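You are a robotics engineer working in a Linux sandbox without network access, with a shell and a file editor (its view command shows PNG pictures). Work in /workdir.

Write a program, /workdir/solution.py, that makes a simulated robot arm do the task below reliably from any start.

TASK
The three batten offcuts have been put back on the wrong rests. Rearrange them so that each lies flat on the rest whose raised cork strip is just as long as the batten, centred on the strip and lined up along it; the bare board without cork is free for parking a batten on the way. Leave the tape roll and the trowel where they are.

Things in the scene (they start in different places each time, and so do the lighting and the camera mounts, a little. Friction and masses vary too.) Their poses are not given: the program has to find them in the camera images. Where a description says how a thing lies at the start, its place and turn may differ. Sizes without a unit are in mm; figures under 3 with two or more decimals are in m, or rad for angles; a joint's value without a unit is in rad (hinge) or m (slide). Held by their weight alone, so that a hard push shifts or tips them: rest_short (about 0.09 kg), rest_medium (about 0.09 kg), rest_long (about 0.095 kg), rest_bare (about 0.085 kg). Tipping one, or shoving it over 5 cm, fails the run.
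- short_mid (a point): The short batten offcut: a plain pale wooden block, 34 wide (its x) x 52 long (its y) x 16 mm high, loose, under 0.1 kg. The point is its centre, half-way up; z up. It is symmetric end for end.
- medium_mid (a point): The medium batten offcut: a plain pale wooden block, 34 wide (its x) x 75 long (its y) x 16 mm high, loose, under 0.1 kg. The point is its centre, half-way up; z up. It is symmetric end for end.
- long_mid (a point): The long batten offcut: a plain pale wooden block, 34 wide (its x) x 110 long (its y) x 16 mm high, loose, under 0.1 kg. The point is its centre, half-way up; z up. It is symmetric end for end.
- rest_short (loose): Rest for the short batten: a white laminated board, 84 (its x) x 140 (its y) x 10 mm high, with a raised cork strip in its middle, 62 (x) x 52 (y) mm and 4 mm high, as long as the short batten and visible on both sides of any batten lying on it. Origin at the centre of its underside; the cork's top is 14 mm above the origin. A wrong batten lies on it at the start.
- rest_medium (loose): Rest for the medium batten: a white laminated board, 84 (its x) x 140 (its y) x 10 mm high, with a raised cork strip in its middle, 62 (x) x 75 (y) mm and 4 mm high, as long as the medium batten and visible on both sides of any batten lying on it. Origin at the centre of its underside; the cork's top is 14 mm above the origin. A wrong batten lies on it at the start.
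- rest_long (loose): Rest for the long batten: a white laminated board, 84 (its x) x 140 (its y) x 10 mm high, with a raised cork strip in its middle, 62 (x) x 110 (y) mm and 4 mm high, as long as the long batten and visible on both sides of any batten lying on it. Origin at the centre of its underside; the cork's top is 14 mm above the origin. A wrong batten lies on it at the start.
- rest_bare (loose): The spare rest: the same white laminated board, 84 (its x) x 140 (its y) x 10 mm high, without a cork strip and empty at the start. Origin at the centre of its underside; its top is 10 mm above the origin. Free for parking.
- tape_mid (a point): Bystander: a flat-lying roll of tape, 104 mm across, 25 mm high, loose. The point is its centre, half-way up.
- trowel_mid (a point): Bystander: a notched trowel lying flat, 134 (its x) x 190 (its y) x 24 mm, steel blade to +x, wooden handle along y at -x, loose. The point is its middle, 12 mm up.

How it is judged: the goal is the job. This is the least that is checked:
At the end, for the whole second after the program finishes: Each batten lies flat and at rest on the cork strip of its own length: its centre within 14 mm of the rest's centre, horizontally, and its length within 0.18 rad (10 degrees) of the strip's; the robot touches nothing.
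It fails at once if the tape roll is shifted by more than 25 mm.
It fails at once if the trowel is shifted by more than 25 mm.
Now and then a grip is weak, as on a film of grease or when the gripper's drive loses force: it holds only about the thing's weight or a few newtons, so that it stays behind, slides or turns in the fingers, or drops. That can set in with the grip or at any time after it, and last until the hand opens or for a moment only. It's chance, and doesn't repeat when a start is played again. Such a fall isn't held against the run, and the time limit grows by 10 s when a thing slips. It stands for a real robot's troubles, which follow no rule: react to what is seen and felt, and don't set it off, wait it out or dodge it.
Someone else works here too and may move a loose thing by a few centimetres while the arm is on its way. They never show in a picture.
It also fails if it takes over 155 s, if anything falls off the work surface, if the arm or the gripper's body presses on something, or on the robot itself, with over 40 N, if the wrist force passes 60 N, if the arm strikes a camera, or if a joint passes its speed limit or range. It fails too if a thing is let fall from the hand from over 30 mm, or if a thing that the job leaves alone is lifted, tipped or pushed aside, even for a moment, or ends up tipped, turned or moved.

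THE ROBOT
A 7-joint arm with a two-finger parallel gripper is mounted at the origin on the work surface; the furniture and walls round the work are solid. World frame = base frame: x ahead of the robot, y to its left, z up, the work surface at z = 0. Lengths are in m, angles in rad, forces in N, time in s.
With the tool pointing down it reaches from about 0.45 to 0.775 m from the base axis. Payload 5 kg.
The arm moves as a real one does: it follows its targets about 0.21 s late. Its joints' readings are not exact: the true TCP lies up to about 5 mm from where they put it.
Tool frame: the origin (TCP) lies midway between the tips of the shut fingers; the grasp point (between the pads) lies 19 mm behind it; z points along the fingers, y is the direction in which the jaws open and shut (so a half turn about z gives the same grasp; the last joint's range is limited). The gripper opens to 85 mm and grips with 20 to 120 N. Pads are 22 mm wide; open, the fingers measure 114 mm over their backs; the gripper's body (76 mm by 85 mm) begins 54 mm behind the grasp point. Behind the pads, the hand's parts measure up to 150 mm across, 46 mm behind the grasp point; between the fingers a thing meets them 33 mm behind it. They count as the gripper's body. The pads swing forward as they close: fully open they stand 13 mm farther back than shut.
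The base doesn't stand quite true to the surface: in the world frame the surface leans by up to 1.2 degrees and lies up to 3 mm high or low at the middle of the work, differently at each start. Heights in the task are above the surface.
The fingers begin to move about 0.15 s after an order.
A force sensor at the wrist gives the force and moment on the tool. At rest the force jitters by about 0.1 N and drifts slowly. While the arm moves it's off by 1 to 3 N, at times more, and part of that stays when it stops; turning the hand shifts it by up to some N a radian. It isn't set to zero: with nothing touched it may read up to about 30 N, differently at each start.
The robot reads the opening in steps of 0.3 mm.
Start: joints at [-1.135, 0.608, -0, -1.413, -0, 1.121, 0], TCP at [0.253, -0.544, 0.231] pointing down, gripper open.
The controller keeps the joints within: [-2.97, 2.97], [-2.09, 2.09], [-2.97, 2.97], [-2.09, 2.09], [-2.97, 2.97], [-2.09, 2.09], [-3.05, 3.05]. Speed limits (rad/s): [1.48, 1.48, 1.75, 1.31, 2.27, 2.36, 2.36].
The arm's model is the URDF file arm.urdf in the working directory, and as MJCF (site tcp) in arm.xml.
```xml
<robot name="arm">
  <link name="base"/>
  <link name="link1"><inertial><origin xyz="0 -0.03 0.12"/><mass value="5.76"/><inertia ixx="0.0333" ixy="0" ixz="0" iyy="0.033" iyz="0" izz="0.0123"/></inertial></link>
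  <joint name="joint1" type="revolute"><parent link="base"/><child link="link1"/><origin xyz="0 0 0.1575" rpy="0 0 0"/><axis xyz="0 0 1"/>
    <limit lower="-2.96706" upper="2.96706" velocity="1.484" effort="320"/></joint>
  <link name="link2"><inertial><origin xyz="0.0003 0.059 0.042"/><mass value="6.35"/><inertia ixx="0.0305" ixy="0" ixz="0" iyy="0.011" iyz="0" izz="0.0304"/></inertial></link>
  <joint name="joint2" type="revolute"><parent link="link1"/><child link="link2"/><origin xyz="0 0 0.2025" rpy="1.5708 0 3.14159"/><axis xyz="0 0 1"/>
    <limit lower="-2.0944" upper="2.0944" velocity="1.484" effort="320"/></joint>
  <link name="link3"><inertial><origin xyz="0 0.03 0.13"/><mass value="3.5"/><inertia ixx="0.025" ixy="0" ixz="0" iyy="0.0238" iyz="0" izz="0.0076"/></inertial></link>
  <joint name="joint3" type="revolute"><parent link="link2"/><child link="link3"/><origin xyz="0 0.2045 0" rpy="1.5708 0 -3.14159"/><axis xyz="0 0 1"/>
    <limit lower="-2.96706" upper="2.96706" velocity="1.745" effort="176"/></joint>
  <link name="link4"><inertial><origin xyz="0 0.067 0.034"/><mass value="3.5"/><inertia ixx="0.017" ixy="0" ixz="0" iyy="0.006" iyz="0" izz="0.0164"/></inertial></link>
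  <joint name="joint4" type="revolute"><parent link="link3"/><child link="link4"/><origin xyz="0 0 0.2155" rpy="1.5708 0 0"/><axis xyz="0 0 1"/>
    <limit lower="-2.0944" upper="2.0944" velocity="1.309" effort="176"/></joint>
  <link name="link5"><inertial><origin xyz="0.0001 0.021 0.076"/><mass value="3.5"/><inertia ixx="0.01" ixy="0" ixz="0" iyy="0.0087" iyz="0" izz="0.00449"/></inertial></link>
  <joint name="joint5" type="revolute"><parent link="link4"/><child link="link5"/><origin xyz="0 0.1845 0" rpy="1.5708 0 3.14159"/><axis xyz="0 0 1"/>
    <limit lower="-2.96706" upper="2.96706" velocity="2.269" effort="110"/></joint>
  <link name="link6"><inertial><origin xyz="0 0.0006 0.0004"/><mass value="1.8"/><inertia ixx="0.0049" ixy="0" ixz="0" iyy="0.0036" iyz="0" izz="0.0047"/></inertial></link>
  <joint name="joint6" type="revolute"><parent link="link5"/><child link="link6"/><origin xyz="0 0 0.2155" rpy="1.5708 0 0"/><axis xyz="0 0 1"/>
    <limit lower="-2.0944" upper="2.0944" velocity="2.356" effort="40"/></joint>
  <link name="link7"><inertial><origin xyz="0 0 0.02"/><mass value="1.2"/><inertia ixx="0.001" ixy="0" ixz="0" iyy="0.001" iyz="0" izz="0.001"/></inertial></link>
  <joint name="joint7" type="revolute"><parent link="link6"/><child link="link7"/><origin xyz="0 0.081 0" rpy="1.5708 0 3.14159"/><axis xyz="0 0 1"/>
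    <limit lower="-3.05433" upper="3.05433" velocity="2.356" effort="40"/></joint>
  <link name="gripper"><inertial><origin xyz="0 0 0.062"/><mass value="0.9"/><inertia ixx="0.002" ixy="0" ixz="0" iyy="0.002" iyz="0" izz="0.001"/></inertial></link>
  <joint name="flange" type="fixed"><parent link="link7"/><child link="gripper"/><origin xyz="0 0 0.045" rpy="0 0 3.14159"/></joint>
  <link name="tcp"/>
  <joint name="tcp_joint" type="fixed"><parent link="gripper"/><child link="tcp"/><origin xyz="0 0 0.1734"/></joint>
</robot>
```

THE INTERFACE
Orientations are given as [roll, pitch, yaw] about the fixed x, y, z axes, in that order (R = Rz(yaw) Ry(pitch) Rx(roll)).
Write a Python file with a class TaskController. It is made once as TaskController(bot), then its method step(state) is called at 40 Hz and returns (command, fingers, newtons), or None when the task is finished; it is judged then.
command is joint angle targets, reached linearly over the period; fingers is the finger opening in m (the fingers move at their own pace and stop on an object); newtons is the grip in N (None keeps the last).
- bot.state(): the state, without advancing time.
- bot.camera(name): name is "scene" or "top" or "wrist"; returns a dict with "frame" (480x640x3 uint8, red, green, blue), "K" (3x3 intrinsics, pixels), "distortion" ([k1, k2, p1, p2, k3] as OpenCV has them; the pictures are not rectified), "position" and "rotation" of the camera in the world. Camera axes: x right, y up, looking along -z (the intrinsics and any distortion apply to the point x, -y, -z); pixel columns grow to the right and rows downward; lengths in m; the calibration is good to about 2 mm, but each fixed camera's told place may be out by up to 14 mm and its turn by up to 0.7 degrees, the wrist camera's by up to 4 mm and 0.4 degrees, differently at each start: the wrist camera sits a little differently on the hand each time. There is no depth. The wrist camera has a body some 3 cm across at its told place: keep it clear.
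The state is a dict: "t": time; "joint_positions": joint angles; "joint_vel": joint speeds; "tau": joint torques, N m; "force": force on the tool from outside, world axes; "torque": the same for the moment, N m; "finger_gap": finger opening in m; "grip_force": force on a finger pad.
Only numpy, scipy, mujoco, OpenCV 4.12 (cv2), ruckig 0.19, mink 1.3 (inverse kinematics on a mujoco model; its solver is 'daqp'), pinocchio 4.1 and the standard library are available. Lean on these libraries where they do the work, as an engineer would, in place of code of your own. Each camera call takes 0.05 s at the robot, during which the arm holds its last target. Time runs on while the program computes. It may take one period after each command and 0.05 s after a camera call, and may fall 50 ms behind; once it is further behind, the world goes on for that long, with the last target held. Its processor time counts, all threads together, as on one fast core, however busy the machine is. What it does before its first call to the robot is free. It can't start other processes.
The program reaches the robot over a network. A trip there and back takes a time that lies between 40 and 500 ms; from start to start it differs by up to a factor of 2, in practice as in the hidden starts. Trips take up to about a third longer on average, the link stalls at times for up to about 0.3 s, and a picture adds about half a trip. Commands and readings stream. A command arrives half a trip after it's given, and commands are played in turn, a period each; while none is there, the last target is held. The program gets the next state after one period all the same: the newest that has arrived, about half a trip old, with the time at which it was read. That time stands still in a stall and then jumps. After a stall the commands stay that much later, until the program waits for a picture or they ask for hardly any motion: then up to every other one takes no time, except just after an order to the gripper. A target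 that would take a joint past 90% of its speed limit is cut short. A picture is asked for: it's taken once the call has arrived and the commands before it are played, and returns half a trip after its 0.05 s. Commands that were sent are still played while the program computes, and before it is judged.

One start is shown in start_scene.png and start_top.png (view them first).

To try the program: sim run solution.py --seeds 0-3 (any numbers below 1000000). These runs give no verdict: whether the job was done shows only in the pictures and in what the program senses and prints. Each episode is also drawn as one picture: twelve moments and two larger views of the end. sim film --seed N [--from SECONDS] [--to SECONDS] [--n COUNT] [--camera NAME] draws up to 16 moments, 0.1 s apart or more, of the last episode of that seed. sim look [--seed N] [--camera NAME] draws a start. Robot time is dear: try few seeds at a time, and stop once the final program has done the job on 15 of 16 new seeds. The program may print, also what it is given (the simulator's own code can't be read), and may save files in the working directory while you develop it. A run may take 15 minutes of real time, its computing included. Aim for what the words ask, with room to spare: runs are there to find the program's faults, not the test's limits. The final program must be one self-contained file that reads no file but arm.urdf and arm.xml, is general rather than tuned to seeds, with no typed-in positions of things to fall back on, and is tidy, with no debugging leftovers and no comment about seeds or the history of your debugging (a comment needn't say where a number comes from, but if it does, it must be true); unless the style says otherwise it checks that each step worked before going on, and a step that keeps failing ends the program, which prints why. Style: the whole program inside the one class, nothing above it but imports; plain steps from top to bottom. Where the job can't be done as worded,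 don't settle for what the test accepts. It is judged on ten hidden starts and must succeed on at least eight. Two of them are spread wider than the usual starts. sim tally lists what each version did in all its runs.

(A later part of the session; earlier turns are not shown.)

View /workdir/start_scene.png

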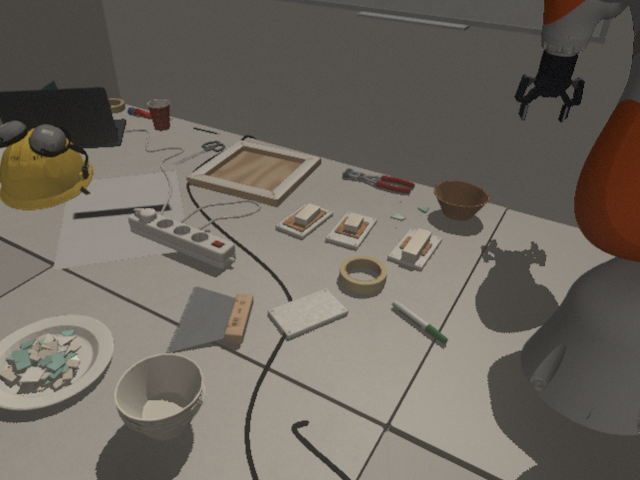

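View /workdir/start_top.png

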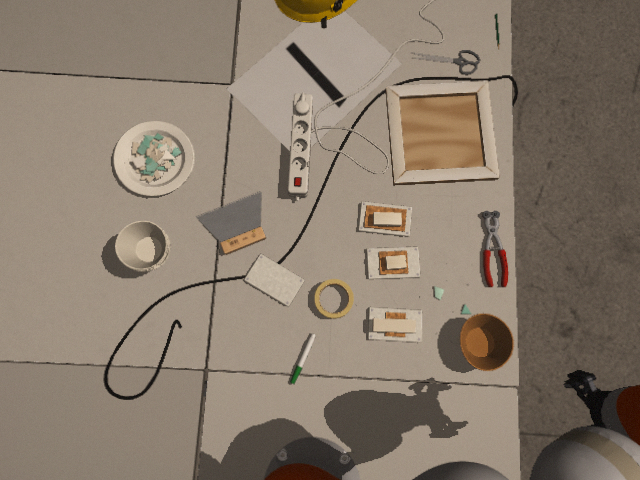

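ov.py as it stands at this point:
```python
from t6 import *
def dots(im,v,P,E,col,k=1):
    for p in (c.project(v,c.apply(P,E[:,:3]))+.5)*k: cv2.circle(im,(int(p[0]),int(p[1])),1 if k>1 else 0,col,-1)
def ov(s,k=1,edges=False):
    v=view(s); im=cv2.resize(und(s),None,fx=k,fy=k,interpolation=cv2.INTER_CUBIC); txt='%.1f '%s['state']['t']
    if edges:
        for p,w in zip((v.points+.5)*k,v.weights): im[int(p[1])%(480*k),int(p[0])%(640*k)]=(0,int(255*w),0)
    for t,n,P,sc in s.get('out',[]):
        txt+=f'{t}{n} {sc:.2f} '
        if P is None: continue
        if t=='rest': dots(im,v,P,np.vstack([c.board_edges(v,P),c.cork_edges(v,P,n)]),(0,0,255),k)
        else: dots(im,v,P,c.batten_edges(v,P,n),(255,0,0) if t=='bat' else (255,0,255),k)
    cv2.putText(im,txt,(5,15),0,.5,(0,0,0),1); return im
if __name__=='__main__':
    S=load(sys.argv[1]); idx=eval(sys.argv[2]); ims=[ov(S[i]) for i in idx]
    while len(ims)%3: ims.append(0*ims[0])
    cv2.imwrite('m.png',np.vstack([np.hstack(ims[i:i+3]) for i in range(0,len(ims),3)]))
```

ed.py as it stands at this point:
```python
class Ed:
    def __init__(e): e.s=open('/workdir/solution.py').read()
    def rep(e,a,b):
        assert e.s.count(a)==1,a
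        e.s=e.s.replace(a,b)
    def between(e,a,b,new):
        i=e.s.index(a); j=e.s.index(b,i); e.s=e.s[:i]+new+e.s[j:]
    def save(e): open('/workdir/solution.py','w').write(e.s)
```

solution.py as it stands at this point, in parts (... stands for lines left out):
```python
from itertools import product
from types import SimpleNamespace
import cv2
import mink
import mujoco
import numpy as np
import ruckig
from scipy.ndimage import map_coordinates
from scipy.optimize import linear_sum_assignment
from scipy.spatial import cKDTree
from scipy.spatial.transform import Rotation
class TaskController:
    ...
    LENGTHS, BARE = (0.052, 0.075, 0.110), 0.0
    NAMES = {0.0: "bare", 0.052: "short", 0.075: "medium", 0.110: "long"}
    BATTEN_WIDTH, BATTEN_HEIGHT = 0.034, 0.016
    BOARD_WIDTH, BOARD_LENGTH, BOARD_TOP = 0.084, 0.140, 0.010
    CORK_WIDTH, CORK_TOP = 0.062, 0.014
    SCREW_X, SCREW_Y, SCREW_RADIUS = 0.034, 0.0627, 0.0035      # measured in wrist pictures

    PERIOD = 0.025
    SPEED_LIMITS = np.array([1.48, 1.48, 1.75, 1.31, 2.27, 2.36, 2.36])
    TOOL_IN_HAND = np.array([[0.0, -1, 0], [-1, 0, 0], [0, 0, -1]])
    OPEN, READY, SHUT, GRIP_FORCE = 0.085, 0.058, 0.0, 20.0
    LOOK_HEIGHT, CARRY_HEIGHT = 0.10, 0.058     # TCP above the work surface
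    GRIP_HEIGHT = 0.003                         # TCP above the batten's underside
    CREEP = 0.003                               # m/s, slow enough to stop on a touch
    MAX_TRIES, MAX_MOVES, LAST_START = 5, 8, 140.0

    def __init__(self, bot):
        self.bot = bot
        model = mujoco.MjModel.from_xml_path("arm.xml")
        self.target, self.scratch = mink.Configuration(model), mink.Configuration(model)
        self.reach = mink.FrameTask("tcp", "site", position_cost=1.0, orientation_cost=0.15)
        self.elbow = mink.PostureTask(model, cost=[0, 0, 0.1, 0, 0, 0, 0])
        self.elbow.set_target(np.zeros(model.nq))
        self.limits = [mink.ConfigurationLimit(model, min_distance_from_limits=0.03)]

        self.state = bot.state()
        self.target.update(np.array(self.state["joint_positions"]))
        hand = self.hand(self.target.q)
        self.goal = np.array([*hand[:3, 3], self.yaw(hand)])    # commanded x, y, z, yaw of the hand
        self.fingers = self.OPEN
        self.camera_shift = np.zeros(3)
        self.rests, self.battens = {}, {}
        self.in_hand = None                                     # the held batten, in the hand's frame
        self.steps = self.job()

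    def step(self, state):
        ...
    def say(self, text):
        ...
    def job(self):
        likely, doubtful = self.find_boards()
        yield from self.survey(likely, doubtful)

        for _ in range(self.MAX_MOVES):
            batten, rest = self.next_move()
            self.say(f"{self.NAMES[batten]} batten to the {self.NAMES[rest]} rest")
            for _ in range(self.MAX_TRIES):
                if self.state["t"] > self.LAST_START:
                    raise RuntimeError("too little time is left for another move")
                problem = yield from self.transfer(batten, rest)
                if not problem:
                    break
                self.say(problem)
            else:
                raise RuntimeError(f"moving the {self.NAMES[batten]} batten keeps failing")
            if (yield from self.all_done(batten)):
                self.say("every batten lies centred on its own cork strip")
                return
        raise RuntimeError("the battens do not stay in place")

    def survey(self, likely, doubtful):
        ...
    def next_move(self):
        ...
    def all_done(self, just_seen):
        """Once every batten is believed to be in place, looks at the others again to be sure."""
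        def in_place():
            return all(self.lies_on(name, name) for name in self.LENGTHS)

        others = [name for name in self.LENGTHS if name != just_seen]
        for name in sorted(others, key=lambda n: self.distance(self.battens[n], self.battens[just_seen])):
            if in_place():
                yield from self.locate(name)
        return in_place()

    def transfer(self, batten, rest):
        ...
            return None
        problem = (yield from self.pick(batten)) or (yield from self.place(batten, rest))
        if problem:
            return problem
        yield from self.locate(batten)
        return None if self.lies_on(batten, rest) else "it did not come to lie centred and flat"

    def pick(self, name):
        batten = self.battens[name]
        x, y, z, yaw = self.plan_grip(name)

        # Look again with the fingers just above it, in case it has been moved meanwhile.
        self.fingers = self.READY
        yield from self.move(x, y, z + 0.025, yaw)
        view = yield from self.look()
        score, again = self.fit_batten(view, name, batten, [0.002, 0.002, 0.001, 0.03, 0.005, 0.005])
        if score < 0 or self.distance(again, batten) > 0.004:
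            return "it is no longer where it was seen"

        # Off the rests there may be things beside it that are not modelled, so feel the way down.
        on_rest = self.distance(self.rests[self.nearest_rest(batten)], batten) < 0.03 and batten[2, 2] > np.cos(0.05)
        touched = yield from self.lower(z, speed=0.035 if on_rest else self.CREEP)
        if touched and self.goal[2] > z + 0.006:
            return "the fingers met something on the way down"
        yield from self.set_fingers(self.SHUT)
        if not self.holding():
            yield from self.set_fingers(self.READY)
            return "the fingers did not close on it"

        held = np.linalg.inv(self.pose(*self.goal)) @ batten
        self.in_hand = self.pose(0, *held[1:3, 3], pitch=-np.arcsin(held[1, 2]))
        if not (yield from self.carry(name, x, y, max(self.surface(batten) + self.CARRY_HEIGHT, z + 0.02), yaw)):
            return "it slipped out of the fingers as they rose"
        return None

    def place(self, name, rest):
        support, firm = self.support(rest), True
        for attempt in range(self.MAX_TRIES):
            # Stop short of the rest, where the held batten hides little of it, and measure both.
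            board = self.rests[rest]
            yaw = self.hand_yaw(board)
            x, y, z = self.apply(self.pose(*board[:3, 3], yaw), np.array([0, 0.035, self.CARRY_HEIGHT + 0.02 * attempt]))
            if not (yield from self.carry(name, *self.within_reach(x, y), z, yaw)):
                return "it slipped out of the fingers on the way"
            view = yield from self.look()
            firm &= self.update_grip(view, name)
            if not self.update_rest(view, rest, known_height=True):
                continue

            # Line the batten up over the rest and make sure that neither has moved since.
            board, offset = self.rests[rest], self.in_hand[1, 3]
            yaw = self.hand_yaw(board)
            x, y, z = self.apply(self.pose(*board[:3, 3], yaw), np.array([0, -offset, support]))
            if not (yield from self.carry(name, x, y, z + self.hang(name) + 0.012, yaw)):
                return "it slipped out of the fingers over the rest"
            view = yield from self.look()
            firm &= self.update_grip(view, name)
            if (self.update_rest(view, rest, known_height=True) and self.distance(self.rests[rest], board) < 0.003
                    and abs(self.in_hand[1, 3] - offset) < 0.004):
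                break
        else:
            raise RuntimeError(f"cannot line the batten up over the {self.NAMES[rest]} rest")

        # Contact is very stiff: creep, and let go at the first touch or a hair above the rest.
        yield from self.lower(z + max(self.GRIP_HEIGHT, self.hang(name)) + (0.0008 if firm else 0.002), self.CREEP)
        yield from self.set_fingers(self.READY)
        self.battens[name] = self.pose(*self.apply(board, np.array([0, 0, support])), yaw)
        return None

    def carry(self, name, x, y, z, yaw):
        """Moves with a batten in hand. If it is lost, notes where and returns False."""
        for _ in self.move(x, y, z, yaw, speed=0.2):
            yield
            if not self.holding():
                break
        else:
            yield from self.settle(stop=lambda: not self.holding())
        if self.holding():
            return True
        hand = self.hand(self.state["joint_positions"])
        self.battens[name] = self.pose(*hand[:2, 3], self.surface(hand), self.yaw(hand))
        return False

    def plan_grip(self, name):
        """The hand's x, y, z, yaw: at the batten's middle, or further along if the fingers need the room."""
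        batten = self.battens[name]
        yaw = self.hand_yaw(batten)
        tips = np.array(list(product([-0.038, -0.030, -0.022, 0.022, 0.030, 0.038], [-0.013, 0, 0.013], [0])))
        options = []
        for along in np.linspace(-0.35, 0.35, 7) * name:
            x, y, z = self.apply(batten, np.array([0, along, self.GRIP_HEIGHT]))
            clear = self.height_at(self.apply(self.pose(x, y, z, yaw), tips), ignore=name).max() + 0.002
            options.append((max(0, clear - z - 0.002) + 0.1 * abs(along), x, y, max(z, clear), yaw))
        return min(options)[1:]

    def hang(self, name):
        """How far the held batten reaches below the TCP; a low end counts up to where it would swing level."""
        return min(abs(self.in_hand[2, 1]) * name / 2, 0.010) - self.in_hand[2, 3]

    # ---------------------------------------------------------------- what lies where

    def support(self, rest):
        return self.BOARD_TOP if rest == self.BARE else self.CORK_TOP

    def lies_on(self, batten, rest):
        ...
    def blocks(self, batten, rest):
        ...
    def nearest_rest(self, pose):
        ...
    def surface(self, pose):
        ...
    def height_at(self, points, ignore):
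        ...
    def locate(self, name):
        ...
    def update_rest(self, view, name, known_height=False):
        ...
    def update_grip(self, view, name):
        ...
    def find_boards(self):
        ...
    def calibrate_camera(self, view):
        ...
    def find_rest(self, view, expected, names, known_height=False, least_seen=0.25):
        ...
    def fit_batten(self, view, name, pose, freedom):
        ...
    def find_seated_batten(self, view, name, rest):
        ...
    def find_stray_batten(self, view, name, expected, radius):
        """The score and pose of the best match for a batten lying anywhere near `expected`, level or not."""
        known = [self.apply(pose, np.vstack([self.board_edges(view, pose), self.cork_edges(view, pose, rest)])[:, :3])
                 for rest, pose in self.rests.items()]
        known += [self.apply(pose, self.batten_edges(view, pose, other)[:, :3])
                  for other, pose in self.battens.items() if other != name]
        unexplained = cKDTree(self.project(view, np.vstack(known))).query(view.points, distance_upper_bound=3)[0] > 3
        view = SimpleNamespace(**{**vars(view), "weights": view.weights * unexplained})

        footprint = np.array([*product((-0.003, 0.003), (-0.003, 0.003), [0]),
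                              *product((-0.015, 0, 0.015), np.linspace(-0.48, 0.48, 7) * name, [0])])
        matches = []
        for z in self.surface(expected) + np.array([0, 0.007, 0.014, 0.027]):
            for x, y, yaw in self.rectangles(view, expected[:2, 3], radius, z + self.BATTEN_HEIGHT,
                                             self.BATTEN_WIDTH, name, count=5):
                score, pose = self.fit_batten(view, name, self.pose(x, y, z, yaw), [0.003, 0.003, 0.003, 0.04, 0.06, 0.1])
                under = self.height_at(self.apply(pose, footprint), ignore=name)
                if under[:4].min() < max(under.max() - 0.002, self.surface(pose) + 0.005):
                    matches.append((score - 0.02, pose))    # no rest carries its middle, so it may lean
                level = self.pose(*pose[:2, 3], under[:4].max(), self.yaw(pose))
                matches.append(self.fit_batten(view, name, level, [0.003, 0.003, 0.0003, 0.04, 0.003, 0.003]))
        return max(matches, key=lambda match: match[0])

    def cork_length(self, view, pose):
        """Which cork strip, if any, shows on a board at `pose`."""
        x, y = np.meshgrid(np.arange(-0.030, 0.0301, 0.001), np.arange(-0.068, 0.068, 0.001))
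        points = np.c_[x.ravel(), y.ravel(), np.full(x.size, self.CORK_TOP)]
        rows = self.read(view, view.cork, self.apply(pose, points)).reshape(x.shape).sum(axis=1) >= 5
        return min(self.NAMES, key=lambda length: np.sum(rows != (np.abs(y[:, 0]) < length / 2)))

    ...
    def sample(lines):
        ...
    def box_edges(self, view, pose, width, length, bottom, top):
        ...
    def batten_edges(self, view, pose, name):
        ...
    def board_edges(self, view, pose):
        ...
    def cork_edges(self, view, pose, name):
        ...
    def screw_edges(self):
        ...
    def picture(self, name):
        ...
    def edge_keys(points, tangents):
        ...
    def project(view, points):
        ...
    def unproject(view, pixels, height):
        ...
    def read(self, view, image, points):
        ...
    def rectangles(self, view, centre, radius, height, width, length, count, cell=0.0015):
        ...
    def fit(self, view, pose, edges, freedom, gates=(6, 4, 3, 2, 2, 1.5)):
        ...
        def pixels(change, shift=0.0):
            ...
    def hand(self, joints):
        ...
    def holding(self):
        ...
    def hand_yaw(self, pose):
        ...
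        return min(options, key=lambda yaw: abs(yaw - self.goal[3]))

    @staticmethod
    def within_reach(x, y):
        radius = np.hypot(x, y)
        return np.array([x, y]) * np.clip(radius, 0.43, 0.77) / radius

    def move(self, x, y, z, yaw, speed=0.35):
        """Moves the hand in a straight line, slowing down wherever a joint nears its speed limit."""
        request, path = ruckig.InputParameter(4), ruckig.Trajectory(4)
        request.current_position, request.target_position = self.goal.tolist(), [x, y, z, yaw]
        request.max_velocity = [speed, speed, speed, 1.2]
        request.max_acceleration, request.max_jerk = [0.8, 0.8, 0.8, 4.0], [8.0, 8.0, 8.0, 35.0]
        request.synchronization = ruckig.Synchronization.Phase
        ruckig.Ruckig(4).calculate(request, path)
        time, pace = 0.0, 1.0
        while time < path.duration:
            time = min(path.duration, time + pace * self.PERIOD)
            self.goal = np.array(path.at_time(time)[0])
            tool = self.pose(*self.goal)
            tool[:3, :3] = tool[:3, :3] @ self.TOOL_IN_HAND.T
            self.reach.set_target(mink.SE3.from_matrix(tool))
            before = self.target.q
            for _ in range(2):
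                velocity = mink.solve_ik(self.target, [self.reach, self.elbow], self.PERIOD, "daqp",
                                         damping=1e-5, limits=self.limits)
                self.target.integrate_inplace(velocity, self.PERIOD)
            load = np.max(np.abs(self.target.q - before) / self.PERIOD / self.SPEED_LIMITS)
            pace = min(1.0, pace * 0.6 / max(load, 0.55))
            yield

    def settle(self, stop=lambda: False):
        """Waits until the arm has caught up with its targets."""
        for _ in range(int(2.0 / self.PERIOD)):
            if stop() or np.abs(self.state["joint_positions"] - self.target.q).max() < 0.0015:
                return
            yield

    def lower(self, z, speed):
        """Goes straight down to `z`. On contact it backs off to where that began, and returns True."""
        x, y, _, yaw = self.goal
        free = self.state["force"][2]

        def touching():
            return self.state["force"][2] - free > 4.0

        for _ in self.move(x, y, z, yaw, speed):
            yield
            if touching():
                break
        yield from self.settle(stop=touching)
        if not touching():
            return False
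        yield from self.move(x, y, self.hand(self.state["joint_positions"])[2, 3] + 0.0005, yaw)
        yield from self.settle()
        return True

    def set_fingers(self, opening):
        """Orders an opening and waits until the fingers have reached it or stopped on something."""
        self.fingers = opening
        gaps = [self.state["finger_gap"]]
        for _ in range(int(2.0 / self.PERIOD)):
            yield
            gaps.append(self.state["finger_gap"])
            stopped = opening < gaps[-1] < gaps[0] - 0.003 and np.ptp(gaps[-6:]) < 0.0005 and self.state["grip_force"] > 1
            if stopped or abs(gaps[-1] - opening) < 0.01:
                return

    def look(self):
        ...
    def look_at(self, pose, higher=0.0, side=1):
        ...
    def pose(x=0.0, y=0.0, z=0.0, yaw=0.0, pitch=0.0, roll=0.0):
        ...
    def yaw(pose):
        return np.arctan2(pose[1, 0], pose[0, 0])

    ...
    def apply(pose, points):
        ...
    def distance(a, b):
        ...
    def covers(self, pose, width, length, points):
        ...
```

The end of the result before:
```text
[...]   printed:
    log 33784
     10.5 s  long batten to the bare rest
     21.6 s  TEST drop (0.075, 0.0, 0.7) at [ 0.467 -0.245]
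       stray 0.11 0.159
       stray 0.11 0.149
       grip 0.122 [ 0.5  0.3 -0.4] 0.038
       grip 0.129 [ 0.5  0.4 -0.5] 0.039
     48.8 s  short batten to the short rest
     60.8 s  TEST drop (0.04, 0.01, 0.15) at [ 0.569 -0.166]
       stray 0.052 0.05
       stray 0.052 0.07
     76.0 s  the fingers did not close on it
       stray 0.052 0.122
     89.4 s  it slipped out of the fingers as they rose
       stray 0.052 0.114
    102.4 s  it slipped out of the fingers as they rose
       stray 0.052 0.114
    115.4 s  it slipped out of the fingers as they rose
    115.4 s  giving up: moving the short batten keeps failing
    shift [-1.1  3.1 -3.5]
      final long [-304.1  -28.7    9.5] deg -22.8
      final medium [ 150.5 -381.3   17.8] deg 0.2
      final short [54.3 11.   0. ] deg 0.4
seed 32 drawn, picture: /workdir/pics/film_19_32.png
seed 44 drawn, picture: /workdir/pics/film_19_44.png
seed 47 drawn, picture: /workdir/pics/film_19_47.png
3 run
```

```bash
cd /workdir; python3 - <<'E'
from ov import *
S=load('33784'); I=[i for i,s in enumerate(S) if s['state']['t']>60][:8]
for i in I: print(i,S[i]['state']['t'],[(t,n,round(sc,3),(np.linalg.inv(S[i]['rests'][.052])@P).round(4)[:3,3],P[2,:2].round(2)) for t,n,P,sc in S[i].get('out',[])])
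a=[ov(S[i],2)[200:800,250:850] for i in I[:6]]
cv2.imwrite('m.png',np.vstack([np.hstack(a[:3]),np.hstack(a[3:])]))
T=np.load('data/33784/trace.npy')
for r in T[(T[:,0]>74)&(T[:,0]<76.3)|(T[:,0]>87)&(T[:,0]<89.6)][::5]: print(r[[0,3,7,8,9,10,11,12,13]].round(4))
E
```

View /workdir/m.png

```text
15 62.475 [('rest', 0.052, 0, array([-0.0005,  0.0006,  0.0001]), array([0., 0.])), ('bat', 0.052, np.float64(-0.175), array([-0.0107, -0.0043,  0.0141]), array([0., 0.])), ('stray', 0.052, np.float64(0.05), array([0.0492, 0.0088, 0.0126]), array([-0.16, -0.04]))]
16 64.1417 [('rest', 0.052, 0, array([ 0.    , -0.0003, -0.0002]), array([ 0., -0.])), ('bat', 0.052, np.float64(-0.182), array([-0.0116, -0.0034,  0.0138]), array([0., 0.])), ('stray', 0.052, np.float64(0.07), array([0.0511, 0.0079, 0.0157]), array([ 0.12, -0.01]))]
17 66.0 []
18 77.6667 [('rest', 0.052, 0, array([-0.0001, -0.0001,  0.0001]), array([ 0., -0.])), ('bat', 0.052, np.float64(-0.186), array([-0.0115, -0.0032,  0.0141]), array([0., 0.])), ('stray', 0.052, np.float64(0.122), array([0.0517, 0.0113, 0.0056]), array([-0.36,  0.01]))]
19 79.5667 []
20 90.6 [('rest', 0.052, 0, array([-0.0001,  0.0001, -0.    ]), array([ 0., -0.])), ('bat', 0.052, np.float64(-0.182), array([-0.0114, -0.0063,  0.014 ]), array([0., 0.])), ('stray', 0.052, np.float64(0.114), array([0.0523, 0.011 , 0.0053]), array([-0.35,  0.  ]))]
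21 92.4667 []
22 103.5917 [('rest', 0.052, 0, array([-0.0001, -0.    , -0.    ]), array([ 0., -0.])), ('bat', 0.052, np.float64(-0.181), array([-0.0113, -0.003 ,  0.014 ]), array([0., 0.])), ('stray', 0.052, np.float64(0.114), array([0.0532, 0.0109, 0.0048]), array([-0.34,  0.  ]))]
[74.0167  0.0212  0.0224 -4.7945  0.8706  1.6998  0.0581  0.      0.058 ]
[74.1333  0.0208  0.0221 -4.8118  0.9141  1.9294  0.0581  0.      0.058 ]
[74.2667  0.0205  0.0217 -5.0735  0.8208  1.7548  0.0581  0.      0.058 ]
[74.3917  0.0201  0.0213 -5.0161  1.1075  1.9205  0.0581  0.      0.058 ]
[74.5167  0.0197  0.021  -5.1052  0.8955  1.7006  0.0581  0.      0.058 ]
[74.6417  0.0193  0.0206 -4.8102  0.8877  1.7813  0.0581  0.      0.058 ]
[74.7667  0.0193  0.0202 -4.8731  1.0758  1.821   0.0581  0.      0.058 ]
[74.8917  0.0193  0.0198 -4.8668  1.1781  1.7413  0.0581  0.      0.    ]
[75.0083  0.0193  0.0195 -4.622   1.0353  1.7876  0.0581  0.      0.    ]
[75.1333  0.0193  0.0193 -4.8103  1.0758  1.8436  0.0574  0.      0.    ]
[75.2583  0.0193  0.0193 -4.744   1.1093  1.9542  0.0399  0.      0.    ]
[75.3917  0.0193  0.0194 -6.9521  1.9403  9.5683  0.0255 16.1705  0.    ]
[75.5167  0.0193  0.0194 -6.8924  1.6296  9.0072  0.0255 15.9793  0.058 ]
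[75.625   0.0193  0.0194 -6.899   1.7545  9.1455  0.0255 15.9873  0.058 ]
[75.7583  0.0193  0.0194 -6.8866  1.7967  8.9456  0.0255 15.9899  0.058 ]
[75.8917  0.0193  0.0193 -4.8825  1.224   1.887   0.0351  0.      0.058 ]
[76.0167  0.0194  0.0193 -5.0051  1.1746  1.9554  0.0537  0.      0.058 ]
[76.1333  0.0258  0.0193 -4.8964  1.0822  1.761   0.0581  0.      0.058 ]
[76.2667  0.0404  0.0193 -4.8137  1.1151  1.8402  0.0581  0.      0.058 ]
[87.0917  0.0198  0.021  -4.6189  0.6067  1.6914  0.0581  0.      0.058 ]
[87.2083  0.0194  0.0207 -4.6212  0.8803  1.7806  0.0581  0.      0.058 ]
[87.3167  0.019   0.0203 -4.8855  0.968   1.7209  0.0581  0.      0.058 ]
[87.4583  0.0187  0.0199 -4.6584  1.0419  1.5981  0.0581  0.      0.058 ]
[87.6     0.0183  0.0195 -4.9041  0.957   1.6192  0.0581  0.      0.058 ]
[87.7167  0.0179  0.0192 -4.8751  0.9278  1.4363  0.0581  0.      0.058 ]
[87.8333  0.0175  0.0188 -4.7274  0.9627  1.7949  0.0581  0.      0.058 ]
[87.975   0.0172  0.0184 -4.6692  0.8912  1.5452  0.0581  0.      0.058 ]
[88.0833  0.0168  0.0181 -4.5827  0.9794  1.4221  0.0581  0.      0.058 ]
[88.225   0.0164  0.0176 -4.3351  0.9909  1.8204  0.0581  0.      0.058 ]
[88.35    0.0164  0.0173 -4.4647  1.0052  1.6848  0.0581  0.      0.058 ]
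[88.475   0.0164  0.0169 -4.5588  1.0128  1.6768  0.0581  0.      0.    ]
[88.6     0.0164  0.0166 -4.6928  0.8426  1.4807  0.0581  0.      0.    ]
[88.7167  0.0164  0.0165 -4.5303  0.8701  1.6116  0.0574  0.      0.    ]
[88.85    0.0164  0.0164 -4.4563  0.9747  1.5729  0.0385  0.      0.    ]
[88.9667  0.0164  0.0166 -6.8681  1.9025 10.3179  0.0316 16.2846  0.    ]
[89.1     0.0177  0.0166 -6.956   1.7984 10.1322  0.0316 16.2622  0.    ]
[89.225   0.0289  0.0166 -6.9441  1.9272 10.11    0.0316 16.2696  0.    ]
[89.3583  0.0467  0.0167 -8.2482  2.2931 11.1826  0.0313 16.8223  0.    ]
[89.475   0.0548  0.0189 -6.7852  1.7004  7.7977  0.0275 16.0117  0.085 ]
```

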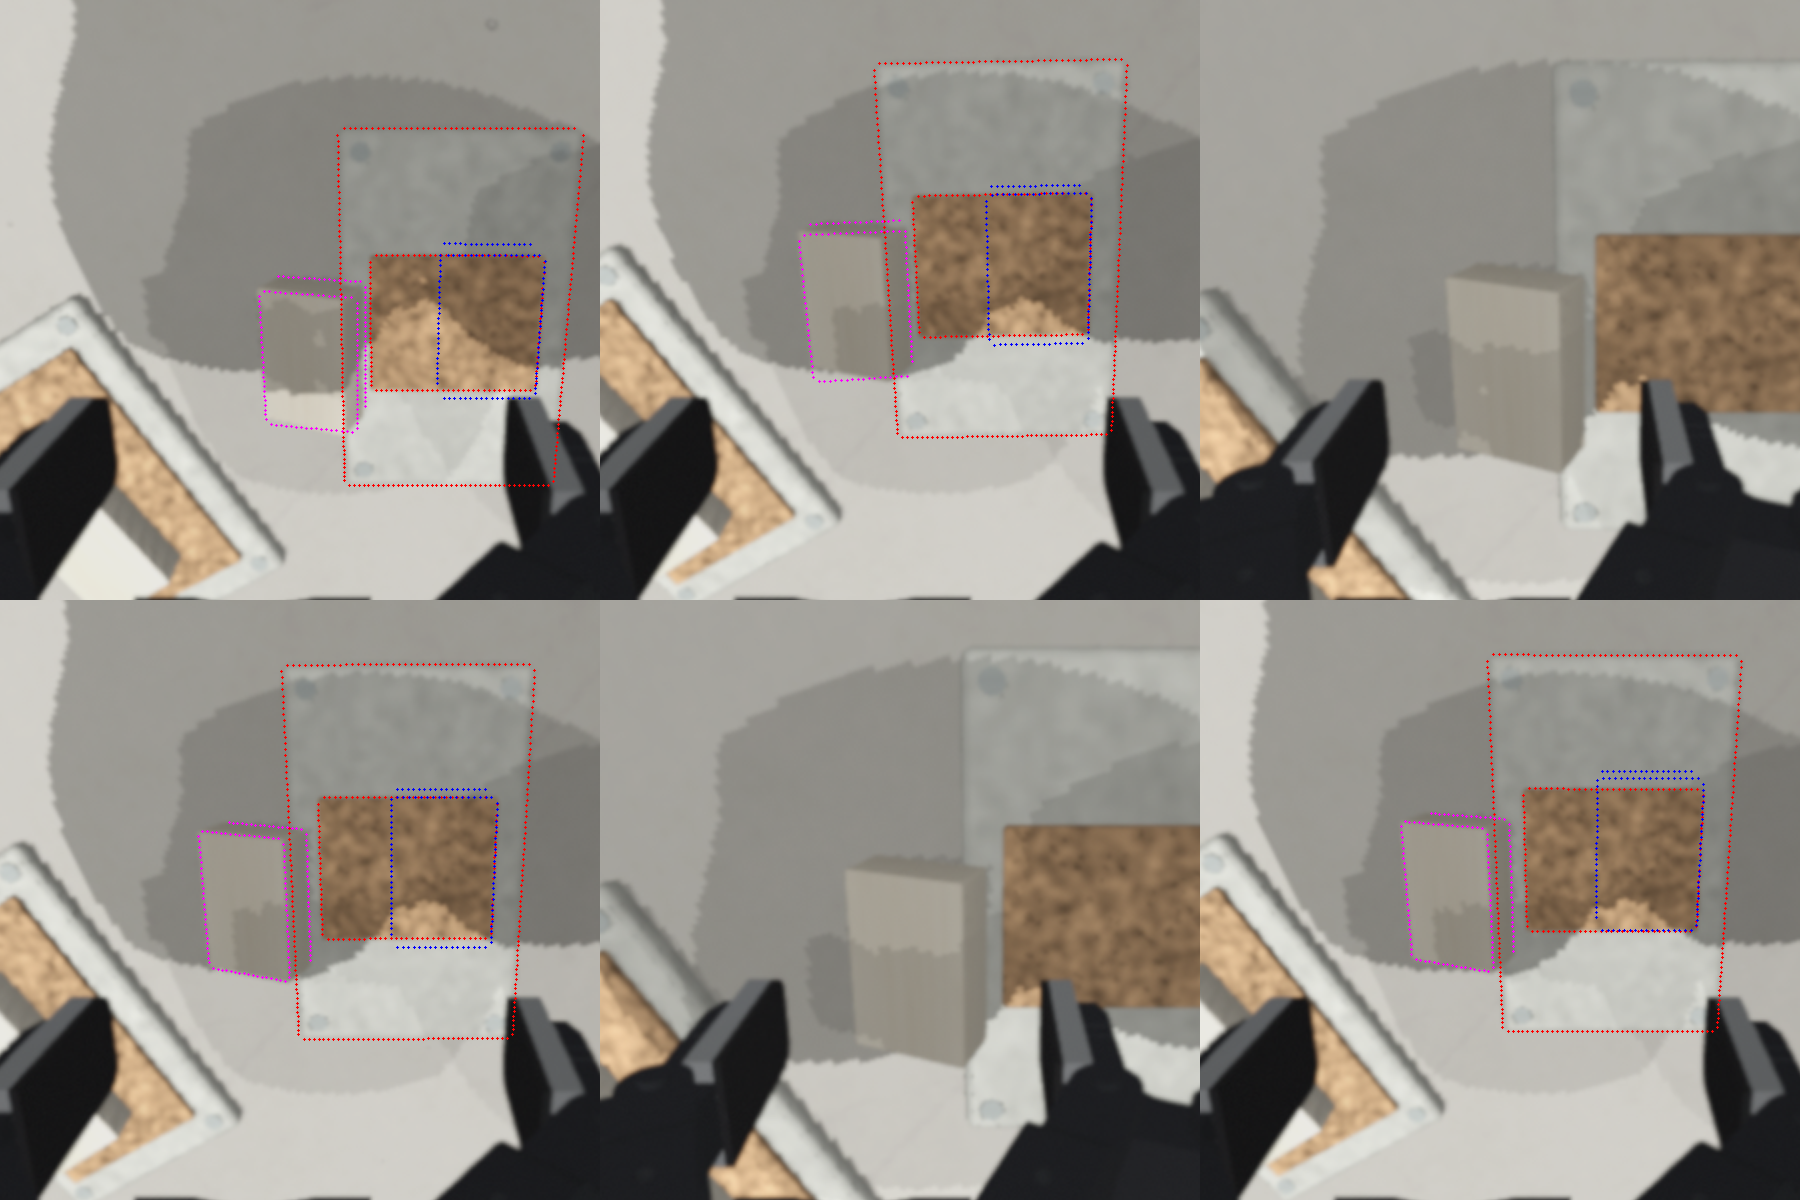

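```bash
cd /workdir; python3 - <<'E'
from ed import Ed
e=Ed()
e.rep("""self.goal = np.array([*hand[:3, 3], self.yaw(hand)])    # commanded x, y, z, yaw of the hand""",
"""self.goal = np.array([*hand[:3, 3], self.yaw(hand), 0, 0])      # the hand's x, y, z, yaw, pitch, roll""")
e.rep("np.arctan2(pose[1, 0], pose[0, 0])","np.arctan2(-pose[0, 1], pose[1, 1])")
e.rep("0.085, 0.058, 0.0, 20.0","0.085, 0.052, 0.0, 20.0")
e.rep("    MAX_TRIES, MAX_MOVES, LAST_START = 5, 8, 140.0\n","    MAX_TRIES, MAX_MOVES = 5, 8\n")
e.rep("        self.in_hand = None                                     # the held batten, in the hand's frame\n",
"        self.in_hand = None             # the held batten, in the hand's frame\n        self.time_limit = 155.0\n")
e.rep('''self.state["t"] > self.LAST_START''','''self.state["t"] > self.time_limit - 15''')
e.rep('''            if in_place():
                yield from self.locate(name)''','''            if in_place() and self.state["t"] < self.time_limit - 6:
                yield from self.locate(name)''')
e.rep('''        hand = self.hand(self.state["joint_positions"])
        self.battens[name] = self.pose(*hand[:2, 3], self.surface(hand), self.yaw(hand))
''','''        hand = self.hand(self.state["joint_positions"])
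        self.battens[name] = self.pose(*hand[:2, 3], self.surface(hand), self.yaw(hand))
        self.time_limit += 10.0         # as the task allows for a slip
''')
e.between('    def pick(','    def place(','''    def pick(self, name):
        batten = self.battens[name]
        grip, angles = self.plan_grip(name)

        # Look again with the fingers just above it, in case it has been moved meanwhile.
        self.fingers = self.READY
        yield from self.move(*self.apply(self.pose(*grip, *angles), np.array([0, 0, 0.025])), *angles)
        view = yield from self.look()
        score, again = self.fit_batten(view, name, batten, [0.002, 0.002, 0.001, 0.03, 0.005, 0.005])
        if score < 0 or self.distance(again, batten) > 0.004:
            return "it is no longer where it was seen"

        # Off the rests there may be things beside it that are not modelled, so feel the way down.
        on_rest = self.distance(self.rests[self.nearest_rest(batten)], batten) < 0.03 and batten[2, 2] > np.cos(0.05)
        touched = yield from self.lower(grip, speed=0.035 if on_rest else self.CREEP)
        if touched and self.goal[2] > grip[2] + 0.006:
            return "the fingers met something on the way down"
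        yield from self.set_fingers(self.SHUT)
        if not self.holding():
            yield from self.set_fingers(self.READY)
            return "the fingers did not close on it"

        self.in_hand = self.pose(0, *(np.linalg.inv(self.pose(*self.goal)) @ batten)[1:3, 3])
        height = max(self.surface(batten) + self.CARRY_HEIGHT, grip[2] + 0.02)
        if not (yield from self.carry(name, *grip[:2], height, angles[0])):
            return "it slipped out of the fingers as they rose"
        return None

''')
e.rep('''        yield from self.lower(z + max(self.GRIP_HEIGHT, self.hang(name)) + (0.0008 if firm else 0.002), self.CREEP)
''','''        height = max(self.GRIP_HEIGHT, self.hang(name)) + (0.0008 if firm else 0.002)
        yield from self.lower([x, y, z + height], self.CREEP)
''')
e.between('    def plan_grip(','    def hang(','''    def plan_grip(self, name):
        """The hand's place and angles: square to the batten, at its middle unless the fingers need more room."""
        batten = self.battens[name]
        yaw = self.hand_yaw(batten)
        up = batten[:3, 2] @ self.pose(yaw=yaw)[:3, :3]
        angles = [yaw, *np.clip([np.arctan2(-up[1], up[2]), np.arcsin(up[0])], -0.4, 0.4)]
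        tips = np.array([[side * x, y, z] for side in (-1, 1) for y in (-0.013, 0, 0.013)
                         for x, z in ((0.019, 0.001), (0.026, 0.001), (0.035, 0.003))])
        options = []
        for along in np.linspace(-0.35, 0.35, 7) * name:
            grip = self.apply(batten, np.array([0, along, self.GRIP_HEIGHT]))
            points = self.apply(self.pose(*grip, *angles), tips)
            rise = max(0, np.max(self.height_at(points, ignore=name) + 0.0025 - points[:, 2]))
            options.append((max(0, rise - 0.002) + 0.1 * abs(along), grip + rise * batten[:3, 2]))
        return min(options, key=lambda option: option[0])[1], angles

''')
e.between('        footprint = np.array([*product','    def cork_length(','''        middle = np.array(list(product((-0.003, 0.003), (-0.003, 0.003), [0])))
        underside = np.array(list(product(np.linspace(-0.016, 0.016, 9), np.linspace(-0.49, 0.49, 15) * name, [0])))
        matches, surface = [], self.surface(expected)
        for z, rolls in ((0, [0]), (0.007, [-0.35, 0, 0.35]), (0.014, [0]), (0.027, [0])):
            top = surface + z + self.BATTEN_HEIGHT
            guesses = self.rectangles(view, expected[:2, 3], radius, top, self.BATTEN_WIDTH, name, count=5)
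            for (x, y, yaw), roll in product(guesses, rolls):
                pose = self.pose(x, y, top, yaw, roll=roll) @ self.pose(z=-self.BATTEN_HEIGHT)
                score, pose = self.fit_batten(view, name, pose, [0.003, 0.003, 0.003, 0.04, 0.06, 0.1])
                points = self.apply(pose, underside)
                below, below_middle = self.height_at(points, name), self.height_at(self.apply(pose, middle), name)

                # It can lean only if no rest carries its middle, and it should neither float nor sink in.
                if below_middle.min() < max(below.max() - 0.002, surface + 0.005):
                    gap = abs(np.min(points[:, 2] - below))
                    matches.append((score - 0.015 - np.clip(5 * (gap - 0.002), 0, 0.03), pose))
                if below.max() - below_middle.max() < 0.002:
                    level = self.pose(*pose[:2, 3], below_middle.max(), self.yaw(pose))
                    matches.append(self.fit_batten(view, name, level, [0.003, 0.003, 0.0003, 0.04, 0.003, 0.003]))
        return max(matches, key=lambda match: match[0])

''')
e.rep("def move(self, x, y, z, yaw, speed=0.35):","def move(self, x, y, z, yaw, pitch=0.0, roll=0.0, speed=0.35):")
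e.between("        request, path = ruckig","        time, pace",'''        request, path = ruckig.InputParameter(6), ruckig.Trajectory(6)
        request.current_position, request.target_position = self.goal.tolist(), [x, y, z, yaw, pitch, roll]
        request.max_velocity = [speed] * 3 + [1.2, 0.4, 0.4]
        request.max_acceleration = [0.8] * 3 + [4.0, 1.5, 1.5]
        request.max_jerk = [8.0] * 3 + [35.0, 15.0, 15.0]
        request.synchronization = ruckig.Synchronization.Phase
        ruckig.Ruckig(6).calculate(request, path)
''')
e.between("    def lower(","    def set_fingers",'''    def lower(self, place, speed):
        """Goes straight down to `place`. On contact it backs off to where that began, and returns True."""
        angles, free = self.goal[3:], self.state["force"][2]

        def touching():
            return self.state["force"][2] - free > 4.0

        for _ in self.move(*place, *angles, speed):
            yield
            if touching():
                break
        yield from self.settle(stop=touching)
        if not touching():
            return False
        yield from self.move(*self.apply(self.hand(self.state["joint_positions"]), np.array([0, 0, 0.0005])), *angles)
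        yield from self.settle()
        return True

''')
e.save()
s=open('devtail.py').read().replace("*s.goal,","*s.goal[:4],"); open('devtail.py','w').write(s)
E
python3 - <<'E'
from ov import *
S=load('33784')
for i in (15,16,18,20):
    v=view(S[i]); t=time.time(); sc,P=c.find_stray_batten(v,.052,c.battens[.052],.08); print(round(sc,3),(np.linalg.inv(c.rests[.052])@P).round(4)[:3,3],P[2,:2].round(2),time.time()-t)
S=load('29227'); v=view(S[20]); sc,P=c.find_stray_batten(v,.11,c.battens[.11],.08); print(round(sc,3),(np.linalg.inv(c.rests[0.])@P).round(4)[:3,3],P[2,:2].round(2))
E
tail -14 dev.py > drop.txt; head -2 drop.txt
```

```text
0.057 [0.0534 0.0076 0.0152] [0.21 0.01] 0.30087757110595703
0.071 [0.0512 0.0082 0.0145] [ 0.12 -0.01] 0.2593393325805664
0.123 [0.0513 0.0109 0.0068] [-0.37  0.  ] 0.28022217750549316
0.124 [0.0519 0.0107 0.0066] [-0.36  0.  ] 0.2846834659576416
0.124 [-0.0005  0.0009  0.0101] [0. 0.]
        r = super().find_stray_batten(view, name, *a); s.shots[-1].setdefault('out', []).append(('stray', name, r[1], r[0])); print('   stray', name, round(r[0],3)); return r
    spots = [(0.075, 0.0, 0.7), (0.040, 0.01, 0.15), (0.0, 0.075, 0.4), (0.028, 0.03, -0.3)]
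```

```bash
cd /workdir; cat > t9.py <<'E'
from ov import *
import inspect,textwrap
for w in (0,0.35,0.6):
    src=textwrap.dedent(inspect.getsource(T.find_stray_batten)).replace("view.weights * unexplained",f"view.weights * np.where(unexplained,1,{w})"); exec(src); print(w)
    for k in ('33784','33502','32669'):
        S=load(k)
        for i,s in enumerate(S):
            for t,n,P0,sc in s.get('out',[]):
                if t=='stray' and i<19:
                    v=view(s); sc,P=find_stray_batten(c,v,n,c.battens[n],.08); print(' ',k,i,round(sc,3),(np.linalg.inv(c.rests[c.nearest_rest(P)])@P).round(4)[:3,3],P[2,:2].round(2))
    F=[]
    for k in ('34418','36625','29227','32880'):
        S=load(k)
        for s in S[9:]:
            o=[o for o in s.get('out',[]) if o[0]=='bat']
            if o:
                v=view(s); n=o[0][1]; c.battens[n]=o[0][2]
                for m in c.LENGTHS:
                    if m!=n and c.distance(c.battens[m],o[0][2])>.17: F.append(find_stray_batten(c,v,m,o[0][2],.08)[0]); break
    print(' false',np.sort(F)[::-1][:8].round(3),len(F))
E
python3 t9.py
```

```text
0
Traceback (most recent call last):
  File "/workdir/t9.py", line 10, in <module>
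    v=view(s); sc,P=find_stray_batten(c,v,n,c.battens[n],.08); print(' ',k,i,round(sc,3),(np.linalg.inv(c.rests[c.nearest_rest(P)])@P).round(4)[:3,3],P[2,:2].round(2))
                    ~~~~~~~~~~~~~~~~~^^^^^^^^^^^^^^^^^^^^^^^^
  File "<string>", line 7, in find_stray_batten
NameError: name 'cKDTree' is not defined
```

```bash
cd /workdir; sed -i '2a from solution import cKDTree,product,SimpleNamespace' t9.py; python3 t9.py
```

```text
0
  33784 7 0.164 [0.0754 0.0011 0.0073] [0.02 0.11]
  33784 8 0.166 [ 0.0745 -0.0001  0.0068] [-0.05  0.09]
  33784 15 0.057 [0.0534 0.0076 0.0152] [0.21 0.01]
  33784 16 0.071 [0.0512 0.0082 0.0145] [ 0.12 -0.01]
  33784 18 0.123 [0.0513 0.0109 0.0068] [-0.37  0.  ]
  33502 7 0.159 [-0.0027  0.0747  0.0087] [-0.06 -0.06]
  33502 8 0.181 [-0.0021  0.0759  0.0077] [-0.04 -0.09]
  33502 15 0.08 [0.0288 0.0335 0.0127] [-0.06 -0.1 ]
  33502 16 0.108 [0.0295 0.0313 0.0131] [-0.   -0.12]
  32669 7 0.193 [ 0.0679  0.013  -0.0015] [-0.05  0.03]
  32669 14 0.104 [0.0033 0.0876 0.0068] [-0.07 -0.18]
  32669 15 0.102 [0.0035 0.0876 0.0056] [-0.08 -0.17]
 false [ 0.005  0.004 -0.004 -0.006 -0.007 -0.008 -0.009 -0.011] 31
0.35
  33784 7 0.174 [0.0754 0.0011 0.0073] [0.02 0.11]
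  33784 8 0.178 [ 0.0745 -0.0001  0.0068] [-0.05  0.09]
  33784 15 0.056 [0.0534 0.0076 0.0152] [0.21 0.02]
  33784 16 0.092 [0.0496 0.0107 0.0069] [-0.4  0. ]
  33784 18 0.126 [0.0513 0.0109 0.0068] [-0.37  0.  ]
  33502 7 0.164 [-0.0027  0.0748  0.0087] [-0.06 -0.06]
  33502 8 0.186 [-0.0021  0.0759  0.0077] [-0.04 -0.09]
  33502 15 0.094 [0.0288 0.0335 0.0125] [-0.06 -0.1 ]
  33502 16 0.117 [0.0295 0.0313 0.0131] [-0.   -0.12]
  32669 7 0.189 [0.0683 0.0121 0.0006] [-0.  0.]
  32669 14 0.114 [0.0033 0.0875 0.0069] [-0.07 -0.18]
  32669 15 0.111 [0.0035 0.0876 0.0057] [-0.08 -0.17]
 false [ 0.013  0.013  0.011  0.004  0.001 -0.004 -0.006 -0.007] 31
0.6
  33784 7 0.182 [0.0754 0.0011 0.0073] [0.02 0.11]
  33784 8 0.186 [ 0.0745 -0.0001  0.0069] [-0.05  0.09]
  33784 15 0.058 [0.0534 0.0077 0.0153] [0.21 0.02]
  33784 16 0.106 [0.0496 0.0107 0.0069] [-0.4  0. ]
  33784 18 0.128 [0.0513 0.0109 0.0068] [-0.37  0.  ]
  33502 7 0.167 [-0.0027  0.0748  0.0086] [-0.06 -0.06]
  33502 8 0.19 [-0.0021  0.0759  0.0077] [-0.04 -0.09]
  33502 15 0.103 [0.0288 0.0336 0.0123] [-0.06 -0.1 ]
  33502 16 0.123 [0.0295 0.0313 0.0131] [-0.   -0.12]
  32669 7 0.189 [0.0683 0.0121 0.0006] [-0.  0.]
  32669 14 0.122 [0.0033 0.0875 0.007 ] [-0.07 -0.18]
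  32669 15 0.117 [0.0035 0.0875 0.0057] [-0.08 -0.17]
 false [0.032 0.022 0.022 0.021 0.021 0.02  0.018 0.017] 31
```

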